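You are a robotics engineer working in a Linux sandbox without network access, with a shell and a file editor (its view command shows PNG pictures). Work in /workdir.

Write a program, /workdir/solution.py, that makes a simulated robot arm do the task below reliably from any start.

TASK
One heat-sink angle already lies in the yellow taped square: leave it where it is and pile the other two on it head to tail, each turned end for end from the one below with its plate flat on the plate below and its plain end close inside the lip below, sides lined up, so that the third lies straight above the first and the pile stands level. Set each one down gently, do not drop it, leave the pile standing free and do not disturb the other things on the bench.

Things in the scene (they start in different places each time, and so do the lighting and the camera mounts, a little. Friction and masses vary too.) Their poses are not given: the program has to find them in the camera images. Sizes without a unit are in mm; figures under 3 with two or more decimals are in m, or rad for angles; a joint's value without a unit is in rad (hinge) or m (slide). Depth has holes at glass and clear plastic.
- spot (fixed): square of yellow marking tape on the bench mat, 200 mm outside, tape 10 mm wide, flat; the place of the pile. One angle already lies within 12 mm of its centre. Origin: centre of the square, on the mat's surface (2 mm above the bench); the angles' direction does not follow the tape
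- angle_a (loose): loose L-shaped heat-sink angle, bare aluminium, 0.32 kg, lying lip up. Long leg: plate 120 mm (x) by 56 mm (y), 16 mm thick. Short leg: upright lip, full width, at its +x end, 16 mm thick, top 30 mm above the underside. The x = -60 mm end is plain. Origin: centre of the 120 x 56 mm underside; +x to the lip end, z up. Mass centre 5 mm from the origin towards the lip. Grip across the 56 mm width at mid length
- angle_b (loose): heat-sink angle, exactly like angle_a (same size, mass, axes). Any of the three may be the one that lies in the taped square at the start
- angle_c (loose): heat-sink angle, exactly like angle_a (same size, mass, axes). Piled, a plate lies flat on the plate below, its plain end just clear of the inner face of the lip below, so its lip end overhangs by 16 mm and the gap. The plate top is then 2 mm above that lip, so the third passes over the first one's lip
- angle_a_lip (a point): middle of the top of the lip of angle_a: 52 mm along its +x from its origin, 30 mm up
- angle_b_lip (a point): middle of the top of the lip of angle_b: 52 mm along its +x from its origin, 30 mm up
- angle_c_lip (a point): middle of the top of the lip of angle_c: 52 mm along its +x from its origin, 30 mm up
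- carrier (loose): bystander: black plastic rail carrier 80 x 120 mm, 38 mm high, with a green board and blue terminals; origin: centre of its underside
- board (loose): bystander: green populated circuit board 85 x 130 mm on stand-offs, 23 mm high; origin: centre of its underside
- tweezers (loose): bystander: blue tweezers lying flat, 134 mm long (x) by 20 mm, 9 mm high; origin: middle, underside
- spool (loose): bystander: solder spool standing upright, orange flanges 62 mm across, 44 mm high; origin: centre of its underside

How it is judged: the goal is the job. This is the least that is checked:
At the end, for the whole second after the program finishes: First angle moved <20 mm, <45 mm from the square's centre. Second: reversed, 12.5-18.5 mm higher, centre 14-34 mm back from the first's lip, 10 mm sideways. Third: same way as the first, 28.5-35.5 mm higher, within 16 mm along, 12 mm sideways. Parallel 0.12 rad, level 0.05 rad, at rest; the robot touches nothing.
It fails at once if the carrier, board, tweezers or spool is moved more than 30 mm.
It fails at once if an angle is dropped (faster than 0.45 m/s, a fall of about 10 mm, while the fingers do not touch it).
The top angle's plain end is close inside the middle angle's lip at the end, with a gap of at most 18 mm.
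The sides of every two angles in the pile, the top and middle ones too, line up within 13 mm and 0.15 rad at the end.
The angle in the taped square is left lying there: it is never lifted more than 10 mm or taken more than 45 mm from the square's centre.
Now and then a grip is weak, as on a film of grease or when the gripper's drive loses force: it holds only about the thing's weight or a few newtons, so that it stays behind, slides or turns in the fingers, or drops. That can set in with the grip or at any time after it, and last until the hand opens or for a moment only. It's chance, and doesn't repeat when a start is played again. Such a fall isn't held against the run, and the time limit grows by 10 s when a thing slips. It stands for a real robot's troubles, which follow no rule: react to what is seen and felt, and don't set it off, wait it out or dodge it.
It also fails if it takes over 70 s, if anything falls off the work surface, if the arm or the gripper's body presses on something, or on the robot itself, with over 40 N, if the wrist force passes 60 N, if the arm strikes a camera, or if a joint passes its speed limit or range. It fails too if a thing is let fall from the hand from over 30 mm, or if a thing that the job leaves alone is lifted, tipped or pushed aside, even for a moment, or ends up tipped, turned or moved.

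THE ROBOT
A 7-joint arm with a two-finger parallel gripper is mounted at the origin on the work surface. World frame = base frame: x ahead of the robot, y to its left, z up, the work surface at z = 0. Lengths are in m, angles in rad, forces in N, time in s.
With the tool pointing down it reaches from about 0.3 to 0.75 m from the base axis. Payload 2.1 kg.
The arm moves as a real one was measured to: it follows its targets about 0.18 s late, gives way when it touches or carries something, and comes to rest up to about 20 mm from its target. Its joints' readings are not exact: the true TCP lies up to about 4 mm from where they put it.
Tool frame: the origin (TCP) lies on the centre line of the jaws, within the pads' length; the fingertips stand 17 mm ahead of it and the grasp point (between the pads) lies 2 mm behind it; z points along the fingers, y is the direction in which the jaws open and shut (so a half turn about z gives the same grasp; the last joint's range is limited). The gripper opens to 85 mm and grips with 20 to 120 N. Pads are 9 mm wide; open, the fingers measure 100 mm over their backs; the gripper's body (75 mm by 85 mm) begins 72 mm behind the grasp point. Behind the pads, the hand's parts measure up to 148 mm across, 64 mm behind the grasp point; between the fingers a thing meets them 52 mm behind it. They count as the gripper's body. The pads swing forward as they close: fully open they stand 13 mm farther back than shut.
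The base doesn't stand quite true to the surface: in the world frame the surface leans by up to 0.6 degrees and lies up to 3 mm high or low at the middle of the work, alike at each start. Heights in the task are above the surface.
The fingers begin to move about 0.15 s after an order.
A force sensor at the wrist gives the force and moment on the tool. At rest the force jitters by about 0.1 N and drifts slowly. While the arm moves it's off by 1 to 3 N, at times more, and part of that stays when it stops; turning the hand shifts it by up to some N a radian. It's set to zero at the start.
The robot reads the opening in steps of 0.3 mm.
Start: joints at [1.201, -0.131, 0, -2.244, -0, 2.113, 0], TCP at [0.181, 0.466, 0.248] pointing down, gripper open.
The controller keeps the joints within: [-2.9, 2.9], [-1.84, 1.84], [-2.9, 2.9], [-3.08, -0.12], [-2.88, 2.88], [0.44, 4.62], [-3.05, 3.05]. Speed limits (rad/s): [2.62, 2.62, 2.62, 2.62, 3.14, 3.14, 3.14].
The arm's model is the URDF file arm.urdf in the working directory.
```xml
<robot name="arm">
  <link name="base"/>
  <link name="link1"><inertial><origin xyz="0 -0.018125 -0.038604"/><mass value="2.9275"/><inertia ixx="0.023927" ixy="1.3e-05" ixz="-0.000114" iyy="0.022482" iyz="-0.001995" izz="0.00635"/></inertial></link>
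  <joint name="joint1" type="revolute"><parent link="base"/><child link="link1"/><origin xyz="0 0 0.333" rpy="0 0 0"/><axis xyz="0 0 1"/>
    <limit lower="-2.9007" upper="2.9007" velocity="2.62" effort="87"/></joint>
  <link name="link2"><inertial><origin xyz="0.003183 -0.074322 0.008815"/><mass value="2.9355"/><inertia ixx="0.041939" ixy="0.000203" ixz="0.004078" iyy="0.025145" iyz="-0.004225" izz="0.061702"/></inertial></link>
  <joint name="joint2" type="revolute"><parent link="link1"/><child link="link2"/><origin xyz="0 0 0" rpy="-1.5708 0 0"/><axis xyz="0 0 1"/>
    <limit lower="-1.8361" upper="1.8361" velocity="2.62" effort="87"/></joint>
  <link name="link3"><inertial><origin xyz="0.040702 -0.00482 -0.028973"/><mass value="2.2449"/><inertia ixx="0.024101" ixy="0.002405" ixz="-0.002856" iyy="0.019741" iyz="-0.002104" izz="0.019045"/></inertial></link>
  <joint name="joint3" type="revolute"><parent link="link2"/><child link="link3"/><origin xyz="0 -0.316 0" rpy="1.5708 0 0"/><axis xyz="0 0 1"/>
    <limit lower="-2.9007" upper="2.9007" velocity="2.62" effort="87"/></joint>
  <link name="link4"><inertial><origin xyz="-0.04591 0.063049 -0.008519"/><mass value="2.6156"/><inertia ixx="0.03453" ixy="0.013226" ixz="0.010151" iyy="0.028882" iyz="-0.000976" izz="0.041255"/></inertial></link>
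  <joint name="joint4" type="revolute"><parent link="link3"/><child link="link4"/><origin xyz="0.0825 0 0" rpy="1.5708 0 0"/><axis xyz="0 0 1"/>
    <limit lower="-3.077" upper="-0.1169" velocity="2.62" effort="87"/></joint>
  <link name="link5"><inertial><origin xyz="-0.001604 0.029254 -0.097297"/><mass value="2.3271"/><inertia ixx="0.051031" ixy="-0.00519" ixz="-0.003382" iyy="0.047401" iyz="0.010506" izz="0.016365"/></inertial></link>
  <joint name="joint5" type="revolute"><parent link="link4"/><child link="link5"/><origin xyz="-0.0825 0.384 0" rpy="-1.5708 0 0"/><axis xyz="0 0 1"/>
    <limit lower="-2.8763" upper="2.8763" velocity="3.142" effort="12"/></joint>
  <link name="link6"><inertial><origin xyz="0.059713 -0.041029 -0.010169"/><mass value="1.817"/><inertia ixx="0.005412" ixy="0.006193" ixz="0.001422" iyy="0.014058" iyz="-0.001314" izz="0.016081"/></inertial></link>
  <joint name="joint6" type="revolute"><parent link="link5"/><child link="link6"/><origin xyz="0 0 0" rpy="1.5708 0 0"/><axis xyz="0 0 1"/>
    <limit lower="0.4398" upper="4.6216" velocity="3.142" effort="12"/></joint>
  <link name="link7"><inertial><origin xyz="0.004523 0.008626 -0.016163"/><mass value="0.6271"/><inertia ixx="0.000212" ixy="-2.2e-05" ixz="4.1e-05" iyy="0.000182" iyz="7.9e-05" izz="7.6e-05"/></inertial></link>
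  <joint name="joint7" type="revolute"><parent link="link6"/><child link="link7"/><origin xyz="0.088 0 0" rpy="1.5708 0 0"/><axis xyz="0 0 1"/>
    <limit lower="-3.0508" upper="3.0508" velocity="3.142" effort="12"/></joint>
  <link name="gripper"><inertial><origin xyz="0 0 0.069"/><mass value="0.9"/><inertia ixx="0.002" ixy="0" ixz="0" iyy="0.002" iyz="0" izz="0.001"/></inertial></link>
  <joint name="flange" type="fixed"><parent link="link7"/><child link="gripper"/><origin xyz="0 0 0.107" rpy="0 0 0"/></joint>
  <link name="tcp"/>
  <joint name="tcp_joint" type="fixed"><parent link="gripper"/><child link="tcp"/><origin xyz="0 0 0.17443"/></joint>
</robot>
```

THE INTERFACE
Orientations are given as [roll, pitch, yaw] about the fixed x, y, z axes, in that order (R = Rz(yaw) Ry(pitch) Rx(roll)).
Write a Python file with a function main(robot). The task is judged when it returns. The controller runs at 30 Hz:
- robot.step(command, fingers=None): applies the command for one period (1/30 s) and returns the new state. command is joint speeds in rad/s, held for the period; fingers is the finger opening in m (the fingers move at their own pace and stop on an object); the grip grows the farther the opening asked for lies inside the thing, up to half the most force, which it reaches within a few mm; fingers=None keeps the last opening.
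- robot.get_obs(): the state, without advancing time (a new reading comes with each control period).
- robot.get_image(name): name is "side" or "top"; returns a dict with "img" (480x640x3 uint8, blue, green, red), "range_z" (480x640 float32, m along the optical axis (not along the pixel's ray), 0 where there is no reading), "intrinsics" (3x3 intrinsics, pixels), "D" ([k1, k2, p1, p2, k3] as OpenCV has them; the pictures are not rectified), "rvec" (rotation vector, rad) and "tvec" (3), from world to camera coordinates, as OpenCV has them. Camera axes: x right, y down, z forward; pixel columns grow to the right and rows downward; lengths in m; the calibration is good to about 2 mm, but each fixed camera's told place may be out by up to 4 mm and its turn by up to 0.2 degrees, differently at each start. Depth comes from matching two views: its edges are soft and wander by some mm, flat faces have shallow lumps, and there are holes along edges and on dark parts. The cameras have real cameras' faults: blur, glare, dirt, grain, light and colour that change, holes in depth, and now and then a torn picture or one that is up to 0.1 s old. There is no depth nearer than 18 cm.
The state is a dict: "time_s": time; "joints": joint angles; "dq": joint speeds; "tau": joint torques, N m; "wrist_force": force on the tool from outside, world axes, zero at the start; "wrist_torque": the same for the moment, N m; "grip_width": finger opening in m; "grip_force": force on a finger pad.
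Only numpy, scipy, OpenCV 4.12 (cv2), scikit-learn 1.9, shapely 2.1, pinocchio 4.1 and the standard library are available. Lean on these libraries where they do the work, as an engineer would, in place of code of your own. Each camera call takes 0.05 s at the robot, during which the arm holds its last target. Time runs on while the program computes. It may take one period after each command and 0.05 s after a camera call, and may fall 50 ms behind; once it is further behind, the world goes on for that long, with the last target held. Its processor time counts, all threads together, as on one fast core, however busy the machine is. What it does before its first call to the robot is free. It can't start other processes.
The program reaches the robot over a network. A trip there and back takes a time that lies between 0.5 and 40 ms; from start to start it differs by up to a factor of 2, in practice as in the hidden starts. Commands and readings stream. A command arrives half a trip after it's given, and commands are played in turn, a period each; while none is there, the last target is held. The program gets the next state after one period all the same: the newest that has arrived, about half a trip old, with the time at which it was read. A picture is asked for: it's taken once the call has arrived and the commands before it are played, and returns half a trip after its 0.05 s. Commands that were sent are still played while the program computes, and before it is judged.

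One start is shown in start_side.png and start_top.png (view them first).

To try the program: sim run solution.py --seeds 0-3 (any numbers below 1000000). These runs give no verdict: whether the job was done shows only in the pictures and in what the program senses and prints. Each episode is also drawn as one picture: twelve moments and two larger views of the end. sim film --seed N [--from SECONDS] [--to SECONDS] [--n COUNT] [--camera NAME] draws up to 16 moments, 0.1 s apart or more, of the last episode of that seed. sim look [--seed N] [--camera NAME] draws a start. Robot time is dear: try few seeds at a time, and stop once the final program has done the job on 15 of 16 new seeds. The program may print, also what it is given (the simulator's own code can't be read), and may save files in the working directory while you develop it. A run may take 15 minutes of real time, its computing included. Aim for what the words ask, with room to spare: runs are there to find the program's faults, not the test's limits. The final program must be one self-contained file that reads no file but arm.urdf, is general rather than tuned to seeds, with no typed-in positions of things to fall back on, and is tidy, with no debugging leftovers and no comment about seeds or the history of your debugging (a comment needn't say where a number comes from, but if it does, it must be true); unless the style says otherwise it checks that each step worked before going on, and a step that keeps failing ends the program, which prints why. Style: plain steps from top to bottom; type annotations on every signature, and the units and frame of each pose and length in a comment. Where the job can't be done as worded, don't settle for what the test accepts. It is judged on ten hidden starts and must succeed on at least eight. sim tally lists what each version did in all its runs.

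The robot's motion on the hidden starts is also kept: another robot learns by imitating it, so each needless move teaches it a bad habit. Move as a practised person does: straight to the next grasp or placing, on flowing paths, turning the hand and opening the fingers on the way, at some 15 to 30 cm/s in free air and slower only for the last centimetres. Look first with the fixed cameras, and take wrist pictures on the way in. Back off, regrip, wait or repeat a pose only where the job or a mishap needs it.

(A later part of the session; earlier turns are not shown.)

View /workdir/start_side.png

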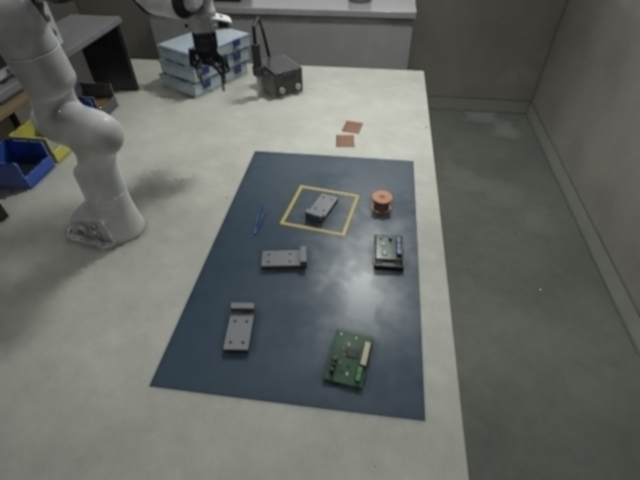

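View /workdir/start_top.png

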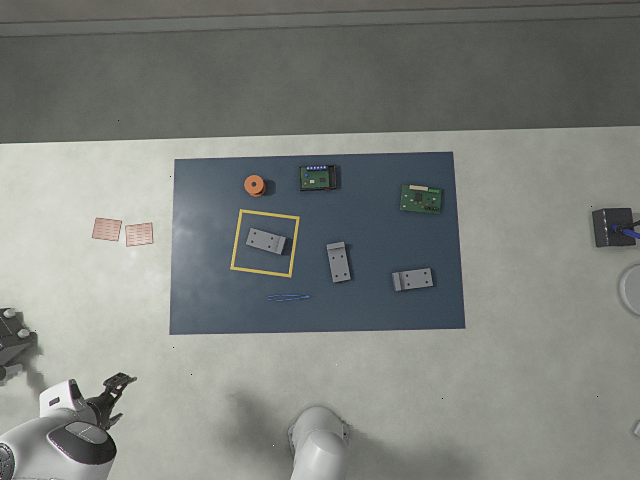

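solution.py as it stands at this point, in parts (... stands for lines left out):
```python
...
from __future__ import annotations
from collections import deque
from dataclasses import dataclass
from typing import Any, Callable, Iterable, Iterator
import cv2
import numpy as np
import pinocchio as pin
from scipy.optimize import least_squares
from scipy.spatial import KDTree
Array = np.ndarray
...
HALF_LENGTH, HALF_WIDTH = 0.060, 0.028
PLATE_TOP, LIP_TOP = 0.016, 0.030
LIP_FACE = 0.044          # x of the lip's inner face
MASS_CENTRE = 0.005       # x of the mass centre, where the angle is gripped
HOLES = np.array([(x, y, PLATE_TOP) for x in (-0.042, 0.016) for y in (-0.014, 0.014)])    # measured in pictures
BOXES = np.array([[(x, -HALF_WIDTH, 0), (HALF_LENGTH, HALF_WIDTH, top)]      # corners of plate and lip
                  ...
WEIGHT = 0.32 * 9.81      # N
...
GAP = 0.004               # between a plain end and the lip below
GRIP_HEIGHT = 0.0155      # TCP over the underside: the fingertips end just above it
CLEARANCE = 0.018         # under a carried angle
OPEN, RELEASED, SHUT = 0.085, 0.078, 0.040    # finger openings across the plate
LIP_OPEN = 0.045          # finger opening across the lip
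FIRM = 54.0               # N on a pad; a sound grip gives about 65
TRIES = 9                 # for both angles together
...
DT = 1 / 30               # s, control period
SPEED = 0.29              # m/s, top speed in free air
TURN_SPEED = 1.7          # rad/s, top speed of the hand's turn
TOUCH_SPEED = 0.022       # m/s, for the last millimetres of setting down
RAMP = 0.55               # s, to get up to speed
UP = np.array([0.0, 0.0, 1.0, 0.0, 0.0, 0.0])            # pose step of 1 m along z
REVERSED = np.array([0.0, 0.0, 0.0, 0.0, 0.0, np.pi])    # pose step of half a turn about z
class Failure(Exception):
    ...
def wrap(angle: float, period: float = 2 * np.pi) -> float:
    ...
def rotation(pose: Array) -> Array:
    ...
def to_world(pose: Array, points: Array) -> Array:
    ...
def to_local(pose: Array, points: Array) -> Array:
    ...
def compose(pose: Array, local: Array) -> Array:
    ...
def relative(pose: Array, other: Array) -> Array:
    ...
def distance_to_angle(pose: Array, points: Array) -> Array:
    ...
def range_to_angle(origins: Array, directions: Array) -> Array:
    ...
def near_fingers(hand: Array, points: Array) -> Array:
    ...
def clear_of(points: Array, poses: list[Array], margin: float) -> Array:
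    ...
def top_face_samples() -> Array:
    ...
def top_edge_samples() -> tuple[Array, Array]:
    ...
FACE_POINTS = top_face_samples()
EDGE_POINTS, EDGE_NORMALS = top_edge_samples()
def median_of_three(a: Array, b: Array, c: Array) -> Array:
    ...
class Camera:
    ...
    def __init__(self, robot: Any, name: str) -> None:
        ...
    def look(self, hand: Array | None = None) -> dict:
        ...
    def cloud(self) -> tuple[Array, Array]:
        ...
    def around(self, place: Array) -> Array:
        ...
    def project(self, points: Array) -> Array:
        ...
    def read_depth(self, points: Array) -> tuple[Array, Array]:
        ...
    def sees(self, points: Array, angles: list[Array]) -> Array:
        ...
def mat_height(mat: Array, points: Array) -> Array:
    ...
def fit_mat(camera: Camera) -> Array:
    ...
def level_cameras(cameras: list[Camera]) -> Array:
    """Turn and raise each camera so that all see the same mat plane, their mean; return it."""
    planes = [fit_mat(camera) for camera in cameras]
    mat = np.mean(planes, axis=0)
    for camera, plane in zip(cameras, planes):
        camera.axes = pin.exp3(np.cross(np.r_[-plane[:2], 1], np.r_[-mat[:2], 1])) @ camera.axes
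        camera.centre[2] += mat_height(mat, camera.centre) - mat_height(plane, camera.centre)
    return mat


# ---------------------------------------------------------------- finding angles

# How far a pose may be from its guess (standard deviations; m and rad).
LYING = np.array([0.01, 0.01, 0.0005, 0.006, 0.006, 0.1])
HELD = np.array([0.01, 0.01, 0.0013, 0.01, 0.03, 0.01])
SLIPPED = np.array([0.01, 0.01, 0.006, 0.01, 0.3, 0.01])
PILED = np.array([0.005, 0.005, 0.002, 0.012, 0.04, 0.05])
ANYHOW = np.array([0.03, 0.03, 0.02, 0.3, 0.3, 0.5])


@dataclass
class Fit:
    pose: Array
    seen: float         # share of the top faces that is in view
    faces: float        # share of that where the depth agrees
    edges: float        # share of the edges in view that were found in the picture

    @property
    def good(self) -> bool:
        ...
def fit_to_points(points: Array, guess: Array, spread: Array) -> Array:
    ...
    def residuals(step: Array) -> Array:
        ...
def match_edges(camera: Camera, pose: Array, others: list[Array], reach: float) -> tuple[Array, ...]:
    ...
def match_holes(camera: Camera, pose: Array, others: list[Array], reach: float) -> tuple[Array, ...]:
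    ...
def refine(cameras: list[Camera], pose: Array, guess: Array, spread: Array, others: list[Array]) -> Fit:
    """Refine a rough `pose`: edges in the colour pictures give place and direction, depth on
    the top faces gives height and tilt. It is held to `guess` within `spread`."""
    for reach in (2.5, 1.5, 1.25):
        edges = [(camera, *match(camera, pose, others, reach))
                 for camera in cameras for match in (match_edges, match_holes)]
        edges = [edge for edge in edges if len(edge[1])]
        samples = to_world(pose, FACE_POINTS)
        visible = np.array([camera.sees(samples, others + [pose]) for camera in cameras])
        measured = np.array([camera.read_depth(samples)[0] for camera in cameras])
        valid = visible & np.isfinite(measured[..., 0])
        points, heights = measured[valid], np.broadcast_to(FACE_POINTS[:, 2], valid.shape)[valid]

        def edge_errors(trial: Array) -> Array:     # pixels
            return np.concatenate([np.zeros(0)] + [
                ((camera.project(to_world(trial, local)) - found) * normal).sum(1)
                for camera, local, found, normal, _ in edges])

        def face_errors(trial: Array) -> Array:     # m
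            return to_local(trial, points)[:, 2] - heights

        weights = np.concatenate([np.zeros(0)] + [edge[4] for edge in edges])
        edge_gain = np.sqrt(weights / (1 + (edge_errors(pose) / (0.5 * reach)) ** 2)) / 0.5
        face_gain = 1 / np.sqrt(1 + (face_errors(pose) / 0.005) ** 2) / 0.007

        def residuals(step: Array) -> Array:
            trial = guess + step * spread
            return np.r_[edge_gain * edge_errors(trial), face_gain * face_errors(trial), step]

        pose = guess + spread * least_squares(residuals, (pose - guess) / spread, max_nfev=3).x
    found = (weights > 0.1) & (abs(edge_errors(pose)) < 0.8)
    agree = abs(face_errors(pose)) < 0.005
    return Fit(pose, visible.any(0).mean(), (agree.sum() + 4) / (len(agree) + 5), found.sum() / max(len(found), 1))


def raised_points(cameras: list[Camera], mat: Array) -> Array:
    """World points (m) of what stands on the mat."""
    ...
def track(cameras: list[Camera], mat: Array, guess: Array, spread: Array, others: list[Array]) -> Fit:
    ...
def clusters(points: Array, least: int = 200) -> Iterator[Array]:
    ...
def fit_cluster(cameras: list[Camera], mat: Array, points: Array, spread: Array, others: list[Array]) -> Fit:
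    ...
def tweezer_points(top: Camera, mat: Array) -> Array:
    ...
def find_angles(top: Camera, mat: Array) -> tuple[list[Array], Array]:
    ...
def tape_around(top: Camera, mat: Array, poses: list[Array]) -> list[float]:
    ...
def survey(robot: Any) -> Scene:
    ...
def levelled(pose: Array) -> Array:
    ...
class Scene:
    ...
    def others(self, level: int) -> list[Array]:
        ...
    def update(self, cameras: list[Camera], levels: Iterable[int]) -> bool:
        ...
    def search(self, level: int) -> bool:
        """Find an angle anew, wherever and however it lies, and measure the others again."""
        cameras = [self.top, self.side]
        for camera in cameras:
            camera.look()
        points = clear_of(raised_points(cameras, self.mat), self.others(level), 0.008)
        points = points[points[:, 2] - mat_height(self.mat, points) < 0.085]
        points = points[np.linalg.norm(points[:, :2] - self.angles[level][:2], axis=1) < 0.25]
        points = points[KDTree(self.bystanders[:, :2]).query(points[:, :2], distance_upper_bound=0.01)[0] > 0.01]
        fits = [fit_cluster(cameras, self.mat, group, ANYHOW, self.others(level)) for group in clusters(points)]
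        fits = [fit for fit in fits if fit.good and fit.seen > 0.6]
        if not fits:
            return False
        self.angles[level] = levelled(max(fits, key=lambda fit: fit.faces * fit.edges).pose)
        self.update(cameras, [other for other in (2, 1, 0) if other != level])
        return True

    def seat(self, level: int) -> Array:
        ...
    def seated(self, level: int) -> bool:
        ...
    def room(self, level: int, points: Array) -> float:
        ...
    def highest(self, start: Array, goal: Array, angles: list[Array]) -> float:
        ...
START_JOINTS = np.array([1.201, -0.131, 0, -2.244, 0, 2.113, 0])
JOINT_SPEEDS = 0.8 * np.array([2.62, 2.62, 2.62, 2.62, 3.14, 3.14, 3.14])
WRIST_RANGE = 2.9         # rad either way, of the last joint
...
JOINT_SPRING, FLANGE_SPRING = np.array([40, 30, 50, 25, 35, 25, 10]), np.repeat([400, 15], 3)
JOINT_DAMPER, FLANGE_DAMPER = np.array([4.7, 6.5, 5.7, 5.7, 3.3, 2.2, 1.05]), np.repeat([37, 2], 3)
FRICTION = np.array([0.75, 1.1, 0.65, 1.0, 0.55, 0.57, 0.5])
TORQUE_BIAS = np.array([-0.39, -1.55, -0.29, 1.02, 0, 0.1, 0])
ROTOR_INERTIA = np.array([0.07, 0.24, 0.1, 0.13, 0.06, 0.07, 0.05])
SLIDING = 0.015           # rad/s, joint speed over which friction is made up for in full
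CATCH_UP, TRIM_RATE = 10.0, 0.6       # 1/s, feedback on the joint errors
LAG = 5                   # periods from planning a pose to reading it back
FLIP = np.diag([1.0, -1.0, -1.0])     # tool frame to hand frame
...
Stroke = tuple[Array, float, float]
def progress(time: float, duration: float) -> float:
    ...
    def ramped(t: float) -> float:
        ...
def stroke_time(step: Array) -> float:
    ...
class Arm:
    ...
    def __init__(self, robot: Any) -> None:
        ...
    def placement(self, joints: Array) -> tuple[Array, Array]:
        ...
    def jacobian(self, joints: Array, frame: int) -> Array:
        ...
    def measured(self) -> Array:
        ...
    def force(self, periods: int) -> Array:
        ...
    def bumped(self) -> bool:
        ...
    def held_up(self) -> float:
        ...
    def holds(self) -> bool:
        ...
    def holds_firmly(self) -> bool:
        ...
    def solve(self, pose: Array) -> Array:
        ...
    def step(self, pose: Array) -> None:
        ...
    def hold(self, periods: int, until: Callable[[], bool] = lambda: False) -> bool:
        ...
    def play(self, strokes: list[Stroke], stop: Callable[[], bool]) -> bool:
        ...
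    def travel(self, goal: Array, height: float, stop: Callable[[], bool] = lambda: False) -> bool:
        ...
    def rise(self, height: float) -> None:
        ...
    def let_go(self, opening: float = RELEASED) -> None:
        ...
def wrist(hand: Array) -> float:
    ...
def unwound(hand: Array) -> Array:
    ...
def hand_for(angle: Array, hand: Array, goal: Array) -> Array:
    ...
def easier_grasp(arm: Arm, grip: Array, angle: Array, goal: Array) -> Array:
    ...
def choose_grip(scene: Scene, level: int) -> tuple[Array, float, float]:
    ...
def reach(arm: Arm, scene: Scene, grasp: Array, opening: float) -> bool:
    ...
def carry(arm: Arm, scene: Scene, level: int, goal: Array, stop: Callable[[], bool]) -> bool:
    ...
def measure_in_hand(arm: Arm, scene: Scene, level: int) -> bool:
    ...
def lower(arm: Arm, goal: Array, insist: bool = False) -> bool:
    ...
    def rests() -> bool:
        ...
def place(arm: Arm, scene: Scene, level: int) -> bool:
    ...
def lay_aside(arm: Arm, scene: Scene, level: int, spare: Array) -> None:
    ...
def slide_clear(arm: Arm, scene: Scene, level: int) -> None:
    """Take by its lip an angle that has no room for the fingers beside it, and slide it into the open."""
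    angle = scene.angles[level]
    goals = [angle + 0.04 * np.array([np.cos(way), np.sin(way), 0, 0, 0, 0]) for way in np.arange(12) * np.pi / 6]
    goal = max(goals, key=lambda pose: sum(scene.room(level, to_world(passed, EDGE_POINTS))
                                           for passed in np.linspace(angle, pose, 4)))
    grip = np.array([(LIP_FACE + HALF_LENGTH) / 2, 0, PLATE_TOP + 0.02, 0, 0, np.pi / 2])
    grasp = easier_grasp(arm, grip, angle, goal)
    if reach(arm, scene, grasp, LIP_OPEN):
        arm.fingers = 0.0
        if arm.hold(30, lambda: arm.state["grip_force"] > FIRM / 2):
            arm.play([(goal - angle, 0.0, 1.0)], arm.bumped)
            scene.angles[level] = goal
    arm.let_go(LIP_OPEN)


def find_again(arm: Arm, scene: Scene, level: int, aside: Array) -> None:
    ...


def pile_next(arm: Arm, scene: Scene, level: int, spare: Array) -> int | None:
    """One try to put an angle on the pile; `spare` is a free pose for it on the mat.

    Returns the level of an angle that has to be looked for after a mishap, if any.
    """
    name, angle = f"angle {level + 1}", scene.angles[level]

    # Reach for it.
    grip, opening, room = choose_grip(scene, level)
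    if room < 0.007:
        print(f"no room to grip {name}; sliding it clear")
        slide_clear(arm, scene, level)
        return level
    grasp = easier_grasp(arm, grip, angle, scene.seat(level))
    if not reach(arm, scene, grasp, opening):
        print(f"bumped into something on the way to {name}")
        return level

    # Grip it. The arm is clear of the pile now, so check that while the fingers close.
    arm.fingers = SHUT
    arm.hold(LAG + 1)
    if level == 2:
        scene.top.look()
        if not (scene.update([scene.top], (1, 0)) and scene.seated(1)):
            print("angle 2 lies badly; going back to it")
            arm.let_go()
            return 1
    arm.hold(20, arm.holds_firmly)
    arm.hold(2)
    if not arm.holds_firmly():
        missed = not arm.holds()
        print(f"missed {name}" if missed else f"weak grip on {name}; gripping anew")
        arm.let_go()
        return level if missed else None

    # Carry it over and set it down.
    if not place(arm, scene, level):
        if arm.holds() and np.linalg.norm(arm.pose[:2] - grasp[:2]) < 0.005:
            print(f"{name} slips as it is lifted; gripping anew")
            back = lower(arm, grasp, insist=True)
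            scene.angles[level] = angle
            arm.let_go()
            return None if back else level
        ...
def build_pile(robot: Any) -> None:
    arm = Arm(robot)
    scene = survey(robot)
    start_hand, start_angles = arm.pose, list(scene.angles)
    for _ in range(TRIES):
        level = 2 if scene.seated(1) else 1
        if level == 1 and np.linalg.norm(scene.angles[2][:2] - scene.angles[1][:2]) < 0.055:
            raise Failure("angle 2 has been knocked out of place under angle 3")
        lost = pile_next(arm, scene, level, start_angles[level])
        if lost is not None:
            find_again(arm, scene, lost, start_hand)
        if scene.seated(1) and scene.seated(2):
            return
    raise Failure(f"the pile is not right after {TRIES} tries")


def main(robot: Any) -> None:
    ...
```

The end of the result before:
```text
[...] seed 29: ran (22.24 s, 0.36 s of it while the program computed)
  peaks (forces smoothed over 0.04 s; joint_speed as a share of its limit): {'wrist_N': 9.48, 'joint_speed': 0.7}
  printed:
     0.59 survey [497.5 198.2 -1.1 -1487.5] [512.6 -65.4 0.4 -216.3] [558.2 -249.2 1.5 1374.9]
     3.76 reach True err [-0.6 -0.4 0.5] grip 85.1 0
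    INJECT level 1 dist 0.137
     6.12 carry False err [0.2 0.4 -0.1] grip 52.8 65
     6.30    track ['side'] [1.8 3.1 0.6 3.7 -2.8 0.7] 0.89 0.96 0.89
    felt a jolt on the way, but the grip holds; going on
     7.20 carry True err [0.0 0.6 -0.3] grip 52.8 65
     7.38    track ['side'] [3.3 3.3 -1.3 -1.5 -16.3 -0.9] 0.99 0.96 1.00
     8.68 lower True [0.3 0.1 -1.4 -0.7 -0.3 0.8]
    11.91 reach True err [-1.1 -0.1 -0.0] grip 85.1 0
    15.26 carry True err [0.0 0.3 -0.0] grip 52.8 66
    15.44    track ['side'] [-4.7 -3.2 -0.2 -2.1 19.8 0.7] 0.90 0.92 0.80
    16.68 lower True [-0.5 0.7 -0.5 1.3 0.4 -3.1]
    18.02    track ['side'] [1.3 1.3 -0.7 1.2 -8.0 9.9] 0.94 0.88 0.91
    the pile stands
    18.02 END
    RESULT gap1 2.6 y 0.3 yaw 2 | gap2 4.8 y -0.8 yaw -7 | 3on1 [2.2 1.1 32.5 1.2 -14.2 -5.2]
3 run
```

```bash
cd /workdir; sim film --seed 25 --from 12.9 --to 14.4 --n 8 --camera side
```

```text
picture: /workdir/pics/part_0_25.png
```

View /workdir/pics/part_0_25.png

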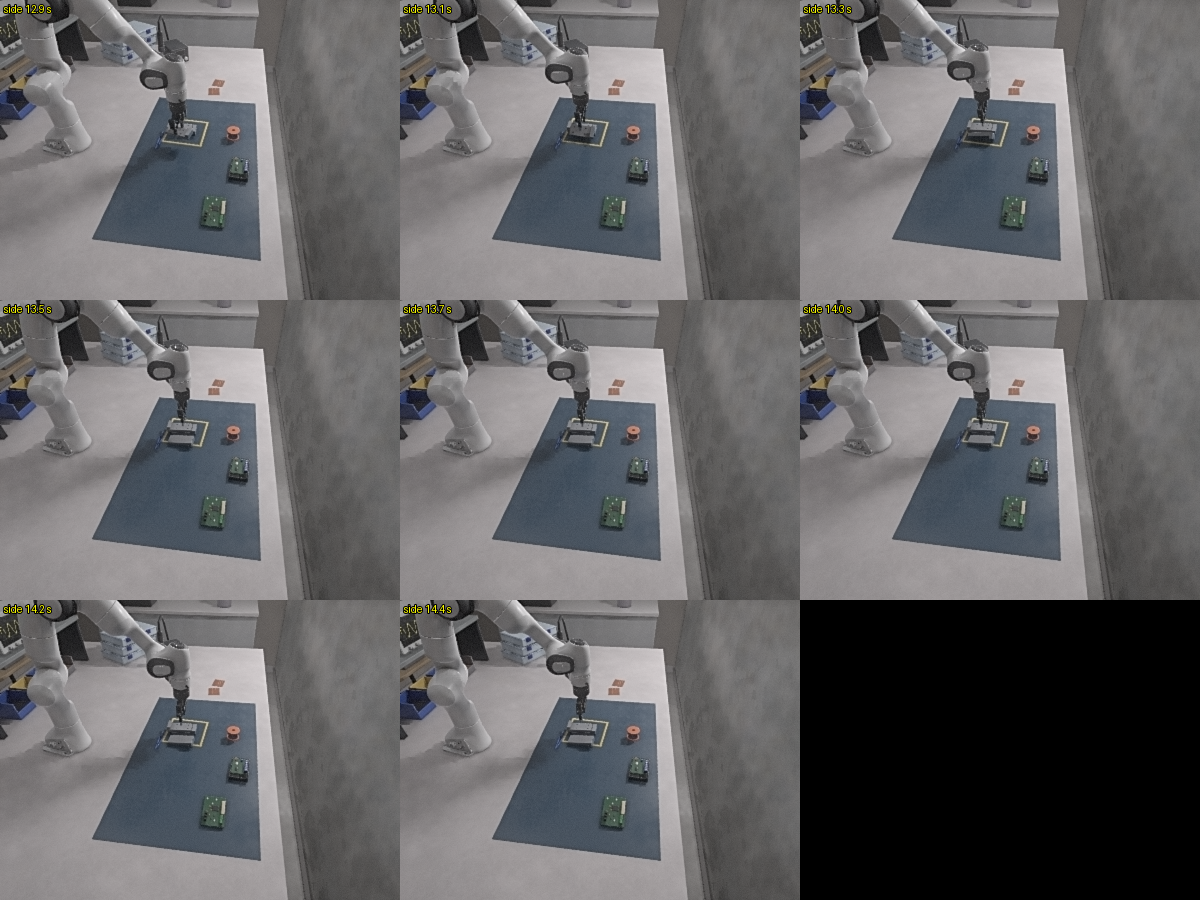

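```bash
cd /workdir; python - <<'E'
s=open('solution.py').read()
def rep(a,b):
    global s
    assert s.count(a)==1,(s.count(a),a)
    s=s.replace(a,b)
rep('''    edges: float        # share of the edges in view that were found in the picture
''','''    edges: float        # share of the edges in view that were found in the picture
    lip_up: bool        # False if the depth shows no lip, as on an angle that lies upside down
''')
rep('''    agree = abs(face_errors(pose)) < 0.005
    return Fit(pose, visible.any(0).mean(), (agree.sum() + 4) / (len(agree) + 5), found.sum() / max(len(found), 1))
''','''    agree = abs(face_errors(pose)) < 0.005
    too_low = face_errors(pose)[heights == LIP_TOP] < -0.009
    return Fit(pose, seen=visible.any(0).mean(),
               faces=(agree.sum() + 4) / (len(agree) + 5),      # passes if glare leaves no depth
               edges=found.sum() / max(len(found), 1), lip_up=too_low.sum() <= len(too_low) / 2)
''')
rep("if fit.good and fit.seen > 0.6]","if fit.good and fit.lip_up and fit.seen > 0.6]")
rep('''    grasp = easier_grasp(arm, grip, angle, goal)
    if reach(arm, scene, grasp, LIP_OPEN):''','''    arm.rise(angle[2] + 0.07)
    if reach(arm, scene, easier_grasp(arm, grip, angle, goal), LIP_OPEN):''')
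rep('''    name, angle = f"angle {level + 1}", scene.angles[level]
''','''    name, angle = f"angle {level + 1}", scene.angles[level]
    in_the_way = level == 2 and not scene.seated(1)
''')
rep('''    # Grip it. The arm is clear of the pile now, so check that while the fingers close.
    arm.fingers = SHUT
    arm.hold(LAG + 1)
    if level == 2:''','''    # Grip it. The arm is clear of the pile now, so check the pile while the fingers close.
    arm.fingers = SHUT
    arm.hold(LAG + 1)
    if level == 2 and not in_the_way:''')
rep('''    # Carry it over and set it down.
''','''    if in_the_way:
        print(f"laying {name} aside to get at angle 2")
        lay_aside(arm, scene, level, spare)
        arm.let_go()
        return level

    # Carry it over and set it down.
''')
rep('''        level = 2 if scene.seated(1) else 1
        if level == 1 and np.linalg.norm(scene.angles[2][:2] - scene.angles[1][:2]) < 0.055:
            raise Failure("angle 2 has been knocked out of place under angle 3")
''','''        third_at_pile = np.linalg.norm(scene.angles[2][:2] - scene.angles[0][:2]) < 0.11
        level = 2 if scene.seated(1) or third_at_pile else 1
''')
open('solution.py','w').write(s)
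E
cat solution.py; awk 'length>120' solution.py
```

```text
"""Pile two heat-sink angles head to tail on the one that lies in the taped square.

Units are m, rad, N and s. A pose is [x, y, z, roll, pitch, yaw] in the world frame
unless its comment names another frame. The hand frame is the tool frame turned half
a turn about its x axis, so a hand that points down has zero roll and pitch.
"""
from __future__ import annotations

from collections import deque
from dataclasses import dataclass
from typing import Any, Callable, Iterable, Iterator

import cv2
import numpy as np
import pinocchio as pin
from scipy.optimize import least_squares
from scipy.spatial import KDTree

Array = np.ndarray

# The angle, in its own frame (m): origin mid underside, +x to the lip, z up.
HALF_LENGTH, HALF_WIDTH = 0.060, 0.028
PLATE_TOP, LIP_TOP = 0.016, 0.030
LIP_FACE = 0.044          # x of the lip's inner face
MASS_CENTRE = 0.005       # x of the mass centre, where the angle is gripped
HOLES = np.array([(x, y, PLATE_TOP) for x in (-0.042, 0.016) for y in (-0.014, 0.014)])    # measured in pictures
BOXES = np.array([[(x, -HALF_WIDTH, 0), (HALF_LENGTH, HALF_WIDTH, top)]      # corners of plate and lip
                  for x, top in ((-HALF_LENGTH, PLATE_TOP), (LIP_FACE, LIP_TOP))])
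WEIGHT = 0.32 * 9.81      # N

# The job (m).
GAP = 0.004               # between a plain end and the lip below
GRIP_HEIGHT = 0.0155      # TCP over the underside: the fingertips end just above it
CLEARANCE = 0.018         # under a carried angle
OPEN, RELEASED, SHUT = 0.085, 0.078, 0.040    # finger openings across the plate
LIP_OPEN = 0.045          # finger opening across the lip
FIRM = 54.0               # N on a pad; a sound grip gives about 65
TRIES = 9                 # for both angles together

# Motion.
DT = 1 / 30               # s, control period
SPEED = 0.29              # m/s, top speed in free air
TURN_SPEED = 1.7          # rad/s, top speed of the hand's turn
TOUCH_SPEED = 0.022       # m/s, for the last millimetres of setting down
RAMP = 0.55               # s, to get up to speed
UP = np.array([0.0, 0.0, 1.0, 0.0, 0.0, 0.0])            # pose step of 1 m along z
REVERSED = np.array([0.0, 0.0, 0.0, 0.0, 0.0, np.pi])    # pose step of half a turn about z


class Failure(Exception):
    """The job can't go on; the message says why."""


# ---------------------------------------------------------------- geometry

def wrap(angle: float, period: float = 2 * np.pi) -> float:
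    """The equivalent angle nearest to zero (rad)."""
    return (angle + period / 2) % period - period / 2


def rotation(pose: Array) -> Array:
    return pin.rpy.rpyToMatrix(pose[3:])


def to_world(pose: Array, points: Array) -> Array:
    """Points (m) from the frame at `pose` to the world frame."""
    return points @ rotation(pose).T + pose[:3]


def to_local(pose: Array, points: Array) -> Array:
    """Points (m) from the world frame to the frame at `pose`."""
    return (points - pose[:3]) @ rotation(pose)


def compose(pose: Array, local: Array) -> Array:
    """World pose of `local`, which is given in the frame at `pose`."""
    return np.r_[to_world(pose, local[:3]), pin.rpy.matrixToRpy(rotation(pose) @ rotation(local))]


def relative(pose: Array, other: Array) -> Array:
    """World pose `other` as seen in the frame at `pose`."""
    return np.r_[to_local(pose, other[:3]), pin.rpy.matrixToRpy(rotation(pose).T @ rotation(other))]


def distance_to_angle(pose: Array, points: Array) -> Array:
    """Signed distance (m) of world points from the surface of the angle at `pose`."""
    local = to_local(pose, points)
    distances = []
    for low, high in BOXES:
        out = np.maximum(low - local, local - high)
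        distances.append(np.linalg.norm(np.maximum(out, 0), axis=-1) + np.minimum(out.max(-1), 0))
    return np.minimum(*distances)


def range_to_angle(origins: Array, directions: Array) -> Array:
    """How far (m) rays run before they hit an angle, inf if they miss; a row per origin (angle frame)."""
    ranges = []
    for box in BOXES:
        low, high = (box[:, None, :] - origins).transpose(0, 2, 1)[..., None] / directions.T[:, None]
        enter, leave = np.minimum(low, high).max(0), np.maximum(low, high).min(0)
        ranges.append(np.where(enter < leave, enter, np.inf))
    return np.minimum(*ranges)


def near_fingers(hand: Array, points: Array) -> Array:
    """Which world points lie in or close by the fingers of a hand that grips an angle."""
    x, y, z = np.moveaxis(to_local(hand, points), -1, 0)
    return (abs(x) < 0.019) & (abs(abs(y) - 0.038) < 0.017) & (z > -0.02)


def clear_of(points: Array, poses: list[Array], margin: float) -> Array:
    """The world points that lie over `margin` (m) from all the angles at `poses`."""
    for pose in poses:
        points = points[distance_to_angle(pose, points) > margin]
    return points


def top_face_samples() -> Array:
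    """Points well inside the two top faces (m, angle frame)."""
    plate = [(x, y, PLATE_TOP) for x in np.linspace(-0.050, 0.030, 17) for y in np.linspace(-0.018, 0.018, 7)]
    lip = [((LIP_FACE + HALF_LENGTH) / 2, y, LIP_TOP) for y in np.linspace(-0.018, 0.018, 7)]
    return np.array(plate + lip)


def top_edge_samples() -> tuple[Array, Array]:
    """Middles of short pieces of the top faces' edges, and their outward normals (m, angle frame)."""
    rows = []
    for x, z, out in ((-HALF_LENGTH, PLATE_TOP, -1), (LIP_FACE, LIP_TOP, -1), (HALF_LENGTH, LIP_TOP, 1)):
        rows += [(x, y, z, out, 0, 0) for y in np.linspace(-0.018, 0.018, 5)]
    for out in (-1, 1):
        rows += [(x, out * HALF_WIDTH, PLATE_TOP, 0, out, 0) for x in np.linspace(-0.050, 0.031, 10)]
        rows.append(((LIP_FACE + HALF_LENGTH) / 2, out * HALF_WIDTH, LIP_TOP, 0, out, 0))
    table = np.array(rows)
    return table[:, :3], table[:, 3:]


FACE_POINTS = top_face_samples()
EDGE_POINTS, EDGE_NORMALS = top_edge_samples()


# ---------------------------------------------------------------- cameras

def median_of_three(a: Array, b: Array, c: Array) -> Array:
    return np.maximum(np.minimum(a, b), np.minimum(np.maximum(a, b), c))


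class Camera:
    """A fixed camera and its latest picture."""

    def __init__(self, robot: Any, name: str) -> None:
        self.robot, self.name = robot, name
        shot = self.look()
        self.intrinsics, self.distortion = shot["intrinsics"], shot["D"]
        self.axes = cv2.Rodrigues(np.asarray(shot["rvec"], float))[0].T     # camera to world
        self.centre = -self.axes @ np.ravel(shot["tvec"])                   # m, world
        rows, columns = self.depth.shape
        pixels = np.dstack(np.meshgrid(np.arange(columns), np.arange(rows))).astype(np.float32)
        flat = cv2.undistortPoints(pixels.reshape(-1, 1, 2), self.intrinsics, self.distortion)
        self.rays = np.dstack([flat.reshape(rows, columns, 2), np.ones_like(self.depth)])   # camera frame

    def look(self, hand: Array | None = None) -> dict:
        """Keep the median of three pictures, which drops a torn or stale one.

        `hand` is the hand's pose if its fingers are around an angle that is to be measured.
        """
        self.hand = hand
        shots = [self.robot.get_image(self.name) for _ in range(3)]
        self.image = median_of_three(*(shot["img"] for shot in shots)).astype(np.float32)
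        self.depth = median_of_three(*(shot["range_z"] for shot in shots))
        return shots[-1]

    def cloud(self) -> tuple[Array, Array]:
        """World points (m) that are low and in the arm's reach ahead of it, and their colours."""
        transform = np.c_[self.axes, self.centre]
        points = cv2.transform(self.rays * self.depth[..., None], transform).reshape(-1, 3)
        x, y, z = points.T
        keep = np.flatnonzero((x > 0.25) & (x * x + y * y < 0.85 ** 2) & (z > -0.03) & (z < 0.13))
        return points[keep].astype(float), self.image.reshape(-1, 3)[keep]

    def around(self, place: Array) -> Array:
        """World points (m) in the part of the picture around a world point, without the fingers."""
        column, row = self.project(place[None])[0].astype(int)
        half = int(0.085 * self.intrinsics[0, 0] / np.linalg.norm(place - self.centre))
        window = np.s_[max(row - half, 0):max(row + half, 0), max(column - half, 0):max(column + half, 0)]
        depth = self.depth[window]
        points = (self.rays[window] * depth[..., None])[depth > 0] @ self.axes.T + self.centre
        return points if self.hand is None else points[~near_fingers(self.hand, points)]

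    def project(self, points: Array) -> Array:
        """Pixels (column, row) of world points (m)."""
        local = (points - self.centre) @ self.axes
        return cv2.projectPoints(local, np.zeros(3), np.zeros(3), self.intrinsics, self.distortion)[0][:, 0]

    def read_depth(self, points: Array) -> tuple[Array, Array]:
        """For each world point, the world point measured on its ray and how much farther
        that is (m); NaN at holes."""
        column, row = np.clip(np.rint(self.project(points)), 0, np.array(self.depth.shape[::-1]) - 1).astype(int).T
        depth = np.where(self.depth[row, column] > 0, self.depth[row, column], np.nan)
        measured = (self.rays[row, column] * depth[:, None]) @ self.axes.T + self.centre
        return measured, depth - (points - self.centre) @ self.axes[:, 2]

    def sees(self, points: Array, angles: list[Array]) -> Array:
        """Which world points are hidden neither by the angles nor by something nearer, like the arm."""
        towards = self.centre - points
        towards /= np.linalg.norm(towards, axis=1, keepdims=True)
        along_ray = points[:, None] + np.arange(0.004, 0.09, 0.006)[:, None] * towards[:, None]
        visible = ~(self.read_depth(points)[1] < -0.025)
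        for pose in angles:
            visible &= distance_to_angle(pose, along_ray).min(1) > 0.0005
        if self.hand is not None:
            visible &= ~near_fingers(self.hand, along_ray).any(1)
        return visible


def mat_height(mat: Array, points: Array) -> Array:
    """World z (m) of the mat plane z = mat . [x, y, 1] under world points or poses."""
    return points[..., :2] @ mat[:2] + mat[2]


def fit_mat(camera: Camera) -> Array:
    """The mat's plane as the camera sees it, from the middle of the work area."""
    points = camera.cloud()[0]
    points = points[(abs(points[:, 0] - 0.53) < 0.22) & (abs(points[:, 1]) < 0.42)][::3]
    mat = np.array([0, 0, np.median(points[:, 2])])
    for band in (0.010, 0.005, 0.005):
        flat = points[abs(points[:, 2] - mat_height(mat, points)) < band]
        mat = np.linalg.lstsq(np.c_[flat[:, :2], np.ones(len(flat))], flat[:, 2], rcond=None)[0]
    return mat


def level_cameras(cameras: list[Camera]) -> Array:
    """Turn and raise each camera so that all see the same mat plane, their mean; return it."""
    planes = [fit_mat(camera) for camera in cameras]
    mat = np.mean(planes, axis=0)
    for camera, plane in zip(cameras, planes):
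        camera.axes = pin.exp3(np.cross(np.r_[-plane[:2], 1], np.r_[-mat[:2], 1])) @ camera.axes
        camera.centre[2] += mat_height(mat, camera.centre) - mat_height(plane, camera.centre)
    return mat


# ---------------------------------------------------------------- finding angles

# How far a pose may be from its guess (standard deviations; m and rad).
LYING = np.array([0.01, 0.01, 0.0005, 0.006, 0.006, 0.1])
HELD = np.array([0.01, 0.01, 0.0013, 0.01, 0.03, 0.01])
SLIPPED = np.array([0.01, 0.01, 0.006, 0.01, 0.3, 0.01])
PILED = np.array([0.005, 0.005, 0.002, 0.012, 0.04, 0.05])
ANYHOW = np.array([0.03, 0.03, 0.02, 0.3, 0.3, 0.5])


@dataclass
class Fit:
    pose: Array
    seen: float         # share of the top faces that is in view
    faces: float        # share of that where the depth agrees
    edges: float        # share of the edges in view that were found in the picture
    lip_up: bool        # False if the depth shows no lip, as on an angle that lies upside down

    @property
    def good(self) -> bool:
        return self.seen > 0.3 and self.faces > 0.75 and self.edges > 0.45


def fit_to_points(points: Array, guess: Array, spread: Array) -> Array:
    """Rough pose of an angle from world points (m) on its surface."""
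    points = points[::len(points) // 400 + 1]

    def residuals(step: Array) -> Array:
        return np.r_[distance_to_angle(guess + step * spread, points) / 0.003, step]

    return guess + spread * least_squares(residuals, np.zeros(6), loss="cauchy", ftol=1e-3, max_nfev=15).x


def match_edges(camera: Camera, pose: Array, others: list[Array], reach: float) -> tuple[Array, ...]:
    """Look within `reach` pixels of each visible piece of edge for the step in colour.

    Returns the pieces (angle frame), the pixels found, the edges' normals in the picture
    and weights from 0 (no step found) to 1.
    """
    visible = camera.sees(to_world(pose, EDGE_POINTS), others + [pose])
    if not visible.any():
        return np.zeros((0, 3)), np.zeros((0, 2)), np.zeros((0, 2)), np.zeros(0)
    local, outward = EDGE_POINTS[visible], EDGE_NORMALS[visible]
    middle = camera.project(to_world(pose, local))
    tangent = camera.project(to_world(pose, local + 0.004 * np.cross([0, 0, 1], outward))) - middle
    normal = np.c_[-tangent[:, 1], tangent[:, 0]] / np.linalg.norm(tangent, axis=1, keepdims=True)
    offsets = np.arange(-reach - 1, reach + 1.1, 0.25)
    grid = (middle[:, None, None] + offsets[:, None] * normal[:, None, None]
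            + np.linspace(-1, 1, 5)[:, None, None] * tangent[:, None, None]).astype(np.float32)
    profile = cv2.remap(camera.image, grid.reshape(-1, len(offsets), 2), None, cv2.INTER_CUBIC)
    profile = profile.reshape(len(local), 5, -1, 3).mean(1)
    fall = profile[:, :-6] - profile[:, 6:]      # from inside to outside, over 1.5 pixels
    offsets = offsets[3:-3]
    strength = np.linalg.norm(fall, axis=2)
    # Where the side face shows, it is darker than the top.
    facing = outward @ to_local(pose, camera.centre) > 0
    strength[facing[:, None] & (fall.sum(2) < 0)] = 0
    peaks = (strength[:, 1:-1] >= strength[:, :-2]) & (strength[:, 1:-1] > strength[:, 2:])
    best = np.argmax(peaks * strength[:, 1:-1] * np.exp(-0.5 * (offsets[1:-1] / reach) ** 2), axis=1)
    index = np.arange(len(local))
    before, peak, after = (strength[index, best + k] for k in range(3))
    offset = offsets[best + 1] + 0.125 * (after - before) / np.maximum(2 * peak - before - after, 1e-3)
    weight = peaks[index, best] * np.clip((peak - 5) / 20, 0, 1)
    return local, middle + np.clip(offset, -reach, reach)[:, None] * normal, normal, weight


def match_holes(camera: Camera, pose: Array, others: list[Array], reach: float) -> tuple[Array, ...]:
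    """Like match_edges, for the dark spots of the plate's holes; each counts once per picture axis."""
    expected = camera.project(to_world(pose, HOLES))
    grid = np.dstack(np.meshgrid(*2 * [np.arange(-6, 6.1, 0.25)]))     # pixels from the expected place
    distance = np.linalg.norm(grid, axis=2)
< truncated lines 312-674 >
...orces.append(np.array(self.state["wrist_force"]))

    def hold(self, periods: int, until: Callable[[], bool] = lambda: False) -> bool:
        """Keep the planned pose for some periods or `until` something holds; say whether it does."""
        for _ in range(periods):
            if until():
                break
            self.step(self.pose)
        return until()

    def play(self, strokes: list[Stroke], stop: Callable[[], bool]) -> bool:
        """Run the strokes from the planned pose; True if done, False if braked because of `stop`."""
        origin, end = self.pose, max(start + duration for _, start, duration in strokes)
        time, pace, brake = 0.0, 1.0, 0.0
        while time < end and pace > 0:
            time += pace * DT
            pose = origin + sum(step * progress(time - start, duration) for step, start, duration in strokes)
            speed = (np.linalg.norm((pose - self.pose)[:3]) + 0.15 * abs(pose - self.pose)[5]) / DT
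            self.step(pose)
            if not brake and stop():
                brake = 0.04 / max(speed, 0.04)
            pace -= brake
        return not brake

    def travel(self, goal: Array, height: float, stop: Callable[[], bool] = lambda: False) -> bool:
        """One flowing move to the pose `goal`, crossing over with the TCP no lower than world z `height` (m).

        It also stops if the hand bumps into something.
        """
        rise, fall = (height - self.pose[2]) * UP, (goal[2] - height) * UP
        across = (goal - self.pose) * (1 - UP)
        if rise[2] < 0:
            across, rise = across + rise, 0 * UP
        start = 0.5 * stroke_time(rise) * rise.any()
        end = max(start + stroke_time(across), stroke_time(rise))
        strokes = [(rise, 0.0, stroke_time(rise)), (across, start, stroke_time(across))]
        if fall.any():
            slowly = 1.25 * stroke_time(fall)
            strokes.append((fall, max(end - 0.55 * slowly, start), slowly))
        return self.play(strokes, lambda: stop() or self.bumped())

    def rise(self, height: float) -> None:
        """Straight up until the TCP is at world z `height` (m)."""
        step = max(height - self.pose[2], 0) * UP
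        self.play([(step, 0.0, stroke_time(step))], lambda: False)

    def let_go(self, opening: float = RELEASED) -> None:
        """Stop pressing and open the fingers to `opening` (m)."""
        self.fingers = opening
        self.hold(4)
        self.load = 0.0
        self.play([(np.clip(self.held_up(), 0, 0.03) * UP, 0.0, 0.2)], lambda: False)
        if not self.hold(25, lambda: self.state["grip_width"] > opening - 0.008):
            raise Failure("the fingers don't open")


# ---------------------------------------------------------------- planning the hand's poses

def wrist(hand: Array) -> float:
    """How far (rad) the last joint is turned from its middle at a hand pose."""
    return wrap(hand[5] - np.arctan2(hand[1], hand[0]))


def unwound(hand: Array) -> Array:
    """The same hand pose, with the one yaw that the last joint can reach."""
    return np.r_[hand[:5], np.arctan2(hand[1], hand[0]) + wrist(hand)]


def hand_for(angle: Array, hand: Array, goal: Array) -> Array:
    """The hand pose that brings an angle to `goal`, given the poses of the angle and the hand that holds it."""
    return unwound(compose(goal, relative(angle, hand)))


def easier_grasp(arm: Arm, grip: Array, angle: Array, goal: Array) -> Array:
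    """Of the two hand poses that give `grip` (angle frame), the one that takes an angle
    from the pose `angle` to `goal` with less turning."""
    options = []
    for half_turn in (0 * REVERSED, REVERSED):
        grasp, end = (unwound(compose(pose, grip + half_turn)) for pose in (angle, goal))
        # At the end of the wrist's range the grasp may be a little askew: the jaws square the angle.
        askew = wrist(grasp) - np.clip(wrist(grasp), -WRIST_RANGE, WRIST_RANGE)
        grasp[5] -= askew
        turning = abs(grasp[5] - arm.pose[5]) + 2 * abs(end[5] - grasp[5])
        options.append(((abs(wrist(end)) > WRIST_RANGE, abs(askew), turning), grasp))
    return min(options, key=lambda option: option[0])[1]


def choose_grip(scene: Scene, level: int) -> tuple[Array, float, float]:
    """A grip across the plate, as near to the mass centre as there is room.

    Returns the hand's pose (angle frame), the finger opening and the room around the fingers (m).
    """
    options = []
    for shift in (0, -0.015, 0.015, -0.03, 0.03):
        for opening in (OPEN, 0.072):
            fingers = np.array([(MASS_CENTRE + shift + x, side * (opening / 2 + 0.004), z)
                                for x in (-0.008, 0.008) for side in (-1, 1) for z in (0.012, 0.025, 0.04)])
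            room = min(scene.room(level, to_world(scene.angles[level], fingers)), 0.011)
            options.append((np.array([MASS_CENTRE + shift, 0, GRIP_HEIGHT, 0, 0, 0]), opening, room))
    return max(options, key=lambda option: option[2])


# ---------------------------------------------------------------- the steps

def reach(arm: Arm, scene: Scene, grasp: Array, opening: float) -> bool:
    """Bring the hand to the pose `grasp`, opening it (m) on the way; False if it bumps into something."""
    arm.fingers = opening
    if np.linalg.norm((grasp - arm.pose) * [1, 1, 1, 0.1, 0.1, 0.1]) < 0.015:      # already around the angle
        return arm.travel(grasp, grasp[2])
    return arm.travel(grasp, max(scene.highest(arm.pose, grasp, scene.angles) + 0.03, grasp[2] + 0.045))


def carry(arm: Arm, scene: Scene, level: int, goal: Array, stop: Callable[[], bool]) -> bool:
    """Bring the gripped angle to just above the pose `goal`; False if stopped on the way."""
    hand = arm.measured()
    in_hand = relative(hand, scene.angles[level])
    in_hand[[1, 3, 5]] = 0, 0, np.pi * round(in_hand[5] / np.pi)       # the jaws centre and square it
    above = hand_for(compose(hand, in_hand), hand, goal)
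    above[2] += scene.highest(hand, goal, scene.others(level)) + CLEARANCE - goal[2]
    arm.load = WEIGHT
    arrived = arm.travel(above, above[2], stop)
    arm.hold(LAG + 1)
    scene.angles[level] = compose(arm.measured(), in_hand)
    return arrived


def measure_in_hand(arm: Arm, scene: Scene, level: int) -> bool:
    """See with the side camera where the gripped angle really is; False if it has turned too far in the fingers."""
    hand, expected, others = arm.measured(), scene.angles[level], scene.others(level)
    for _ in range(2):
        scene.side.look(hand)
        fit = track([scene.side], scene.mat, expected, HELD, others)
        if not fit.good or abs(relative(expected, fit.pose) / HELD)[[2, 4]].max() > 1.7:
            slipped = track([scene.side], scene.mat, fit.pose, SLIPPED, others)
            fit = slipped if slipped.good and slipped.faces > fit.faces - 0.02 else fit
        if fit.good:
            scene.angles[level] = levelled(np.r_[fit.pose[:3], expected[3], fit.pose[4], expected[5]])
            return abs(fit.pose[4]) < 0.4
    return False


def lower(arm: Arm, goal: Array, insist: bool = False) -> bool:
    """Go down to the hand pose `goal`, ever slower, until the angle is felt to rest.

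    With `insist`, press on to lay a turned or slipped angle flat. True if the angle is still
    in the hand and did not come to rest far too high, as it does on a lip.
    """
    step = goal - arm.pose
    hanging, free = arm.force(6)[2], arm.held_up()

    def rests() -> bool:
        support, give = arm.force(3)[2] - hanging, arm.held_up() - free
        if insist and arm.measured()[2] - goal[2] > 0.002:
            return support > 16
        # The force chatters on metal, so the soft arm's giving way counts too, at 800 N/m.
        return give > 0.0005 and support + 800 * give > 3.5

    duration = 1.4 * stroke_time(step[2] * UP)
    slow, beyond = np.clip(-step[2], 0, 0.015), 0.025     # m of slow descent above the goal, and past it
    strokes = [(step * (1 - UP), 0.0, max(0.55 * duration, stroke_time(step * (1 - UP)))),
               ((step[2] + slow) * UP, 0.1, duration),
               (-(slow + beyond) * UP, max(duration - 0.65, 0.1), (slow + beyond) / TOUCH_SPEED + RAMP)]
    touched = not arm.play(strokes, lambda: rests() or not arm.holds())
    return touched and arm.holds() and arm.measured()[2] - goal[2] < 0.008


def place(arm: Arm, scene: Scene, level: int) -> bool:
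    """Carry the gripped angle to the pile and set it down; False if it is lost or must be gripped anew."""
    seat = scene.seat(level)
    for _ in range(3):
        arrived = carry(arm, scene, level, seat, lambda: not arm.holds_firmly())
        if not ((arm.holds() if arrived else arm.holds_firmly()) and measure_in_hand(arm, scene, level)):
            return False
        if not arrived:
            print("felt a jolt on the way, but the grip holds; going on")
            continue
        hover, in_hand = arm.pose, relative(arm.measured(), scene.angles[level])
        if lower(arm, hand_for(scene.angles[level], arm.measured(), seat)):
            scene.angles[level] = seat
            return True
        if not arm.holds():
            return False
        print("the angle did not come down flat; trying a little farther from the lip")
        arm.rise(hover[2])
        scene.angles[level] = compose(arm.measured(), in_hand)
        seat = compose(seat, np.array([0.002, 0, 0, 0, 0, 0]))
    return False


def lay_aside(arm: Arm, scene: Scene, level: int, spare: Array) -> None:
    """Lay a badly gripped angle on the mat: right below if there is room, else at the pose `spare`."""
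    spot = scene.angles[level] * [1, 1, 0, 0, 0, 1]
    spot[2] = mat_height(scene.mat, spot)
    if scene.room(level, to_world(spot, EDGE_POINTS)) < 0.03:
        spot = min((spare, spare + REVERSED),
                   key=lambda pose: abs(wrist(hand_for(scene.angles[level], arm.measured(), pose))))
        if not carry(arm, scene, level, spot, lambda: not arm.holds()):
            return
    lower(arm, hand_for(scene.angles[level], arm.measured(), spot), insist=True)


def slide_clear(arm: Arm, scene: Scene, level: int) -> None:
    """Take by its lip an angle that has no room for the fingers beside it, and slide it into the open."""
    angle = scene.angles[level]
    goals = [angle + 0.04 * np.array([np.cos(way), np.sin(way), 0, 0, 0, 0]) for way in np.arange(12) * np.pi / 6]
    goal = max(goals, key=lambda pose: sum(scene.room(level, to_world(passed, EDGE_POINTS))
                                           for passed in np.linspace(angle, pose, 4)))
    grip = np.array([(LIP_FACE + HALF_LENGTH) / 2, 0, PLATE_TOP + 0.02, 0, 0, np.pi / 2])
    arm.rise(angle[2] + 0.07)
    if reach(arm, scene, easier_grasp(arm, grip, angle, goal), LIP_OPEN):
        arm.fingers = 0.0
        if arm.hold(30, lambda: arm.state["grip_force"] > FIRM / 2):
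            arm.play([(goal - angle, 0.0, 1.0)], arm.bumped)
            scene.angles[level] = goal
    arm.let_go(LIP_OPEN)


def find_again(arm: Arm, scene: Scene, level: int, aside: Array) -> None:
    """After a mishap, lift the hand and find the angle; go to the hand pose `aside` if the arm hides it."""
    arm.rise(float(mat_height(scene.mat, arm.pose)) + 0.11)
    if scene.search(level):
        return
    arm.travel(aside, aside[2])
    if not (scene.search(level) or scene.search(level)):
        raise Failure(f"can't find angle {level + 1} lying lip up")


def pile_next(arm: Arm, scene: Scene, level: int, spare: Array) -> int | None:
    """One try to put an angle on the pile; `spare` is a free pose for it on the mat.

    Returns the level of an angle that has to be looked for after a mishap, if any.
    """
    name, angle = f"angle {level + 1}", scene.angles[level]
    in_the_way = level == 2 and not scene.seated(1)

    # Reach for it.
    grip, opening, room = choose_grip(scene, level)
    if room < 0.007:
        print(f"no room to grip {name}; sliding it clear")
        slide_clear(arm, scene, level)
        return level
    grasp = easier_grasp(arm, grip, angle, scene.seat(level))
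    if not reach(arm, scene, grasp, opening):
        print(f"bumped into something on the way to {name}")
        return level

    # Grip it. The arm is clear of the pile now, so check the pile while the fingers close.
    arm.fingers = SHUT
    arm.hold(LAG + 1)
    if level == 2 and not in_the_way:
        scene.top.look()
        if not (scene.update([scene.top], (1, 0)) and scene.seated(1)):
            print("angle 2 lies badly; going back to it")
            arm.let_go()
            return 1
    arm.hold(20, arm.holds_firmly)
    arm.hold(2)
    if not arm.holds_firmly():
        missed = not arm.holds()
        print(f"missed {name}" if missed else f"weak grip on {name}; gripping anew")
        arm.let_go()
        return level if missed else None

    if in_the_way:
        print(f"laying {name} aside to get at angle 2")
        lay_aside(arm, scene, level, spare)
        arm.let_go()
        return level

    # Carry it over and set it down.
    if not place(arm, scene, level):
        if arm.holds() and np.linalg.norm(arm.pose[:2] - grasp[:2]) < 0.005:
            print(f"{name} slips as it is lifted; gripping anew")
            back = lower(arm, grasp, insist=True)
            scene.angles[level] = angle
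            arm.let_go()
            return None if back else level
        if arm.holds():
            print(f"{name} sits badly in the fingers; laying it down")
            lay_aside(arm, scene, level, spare)
        else:
            print(f"{name} has slipped out of the fingers")
        arm.let_go()
        return level
    arm.let_go()

    # After the last angle, draw back and check it.
    if level == 2:
        arm.rise(arm.pose[2] + 0.08)
        scene.side.look()
        if not (scene.update([scene.side], (2,)) and scene.seated(2)):
            print(f"{name} seems to lie badly")
            return level
    return None


def build_pile(robot: Any) -> None:
    arm = Arm(robot)
    scene = survey(robot)
    start_hand, start_angles = arm.pose, list(scene.angles)
    for _ in range(TRIES):
        third_at_pile = np.linalg.norm(scene.angles[2][:2] - scene.angles[0][:2]) < 0.11
        level = 2 if scene.seated(1) or third_at_pile else 1
        lost = pile_next(arm, scene, level, start_angles[level])
        if lost is not None:
            find_again(arm, scene, lost, start_hand)
        if scene.seated(1) and scene.seated(2):
            return
    raise Failure(f"the pile is not right after {TRIES} tries")


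def main(robot: Any) -> None:
    try:
        build_pile(robot)
        print("the pile stands")
    except Failure as failure:
        print(f"stopped: {failure}")
            shifted = fit.seen > 0.04 and fit.faces > 0.65 and fit.edges > 0.6 and np.hypot(x, y) + 0.06 * abs(yaw) > 0.005
        if (joints < self.model.lowerPositionLimit + 0.05).any() or (joints > self.model.upperPositionLimit - 0.05).any():
```

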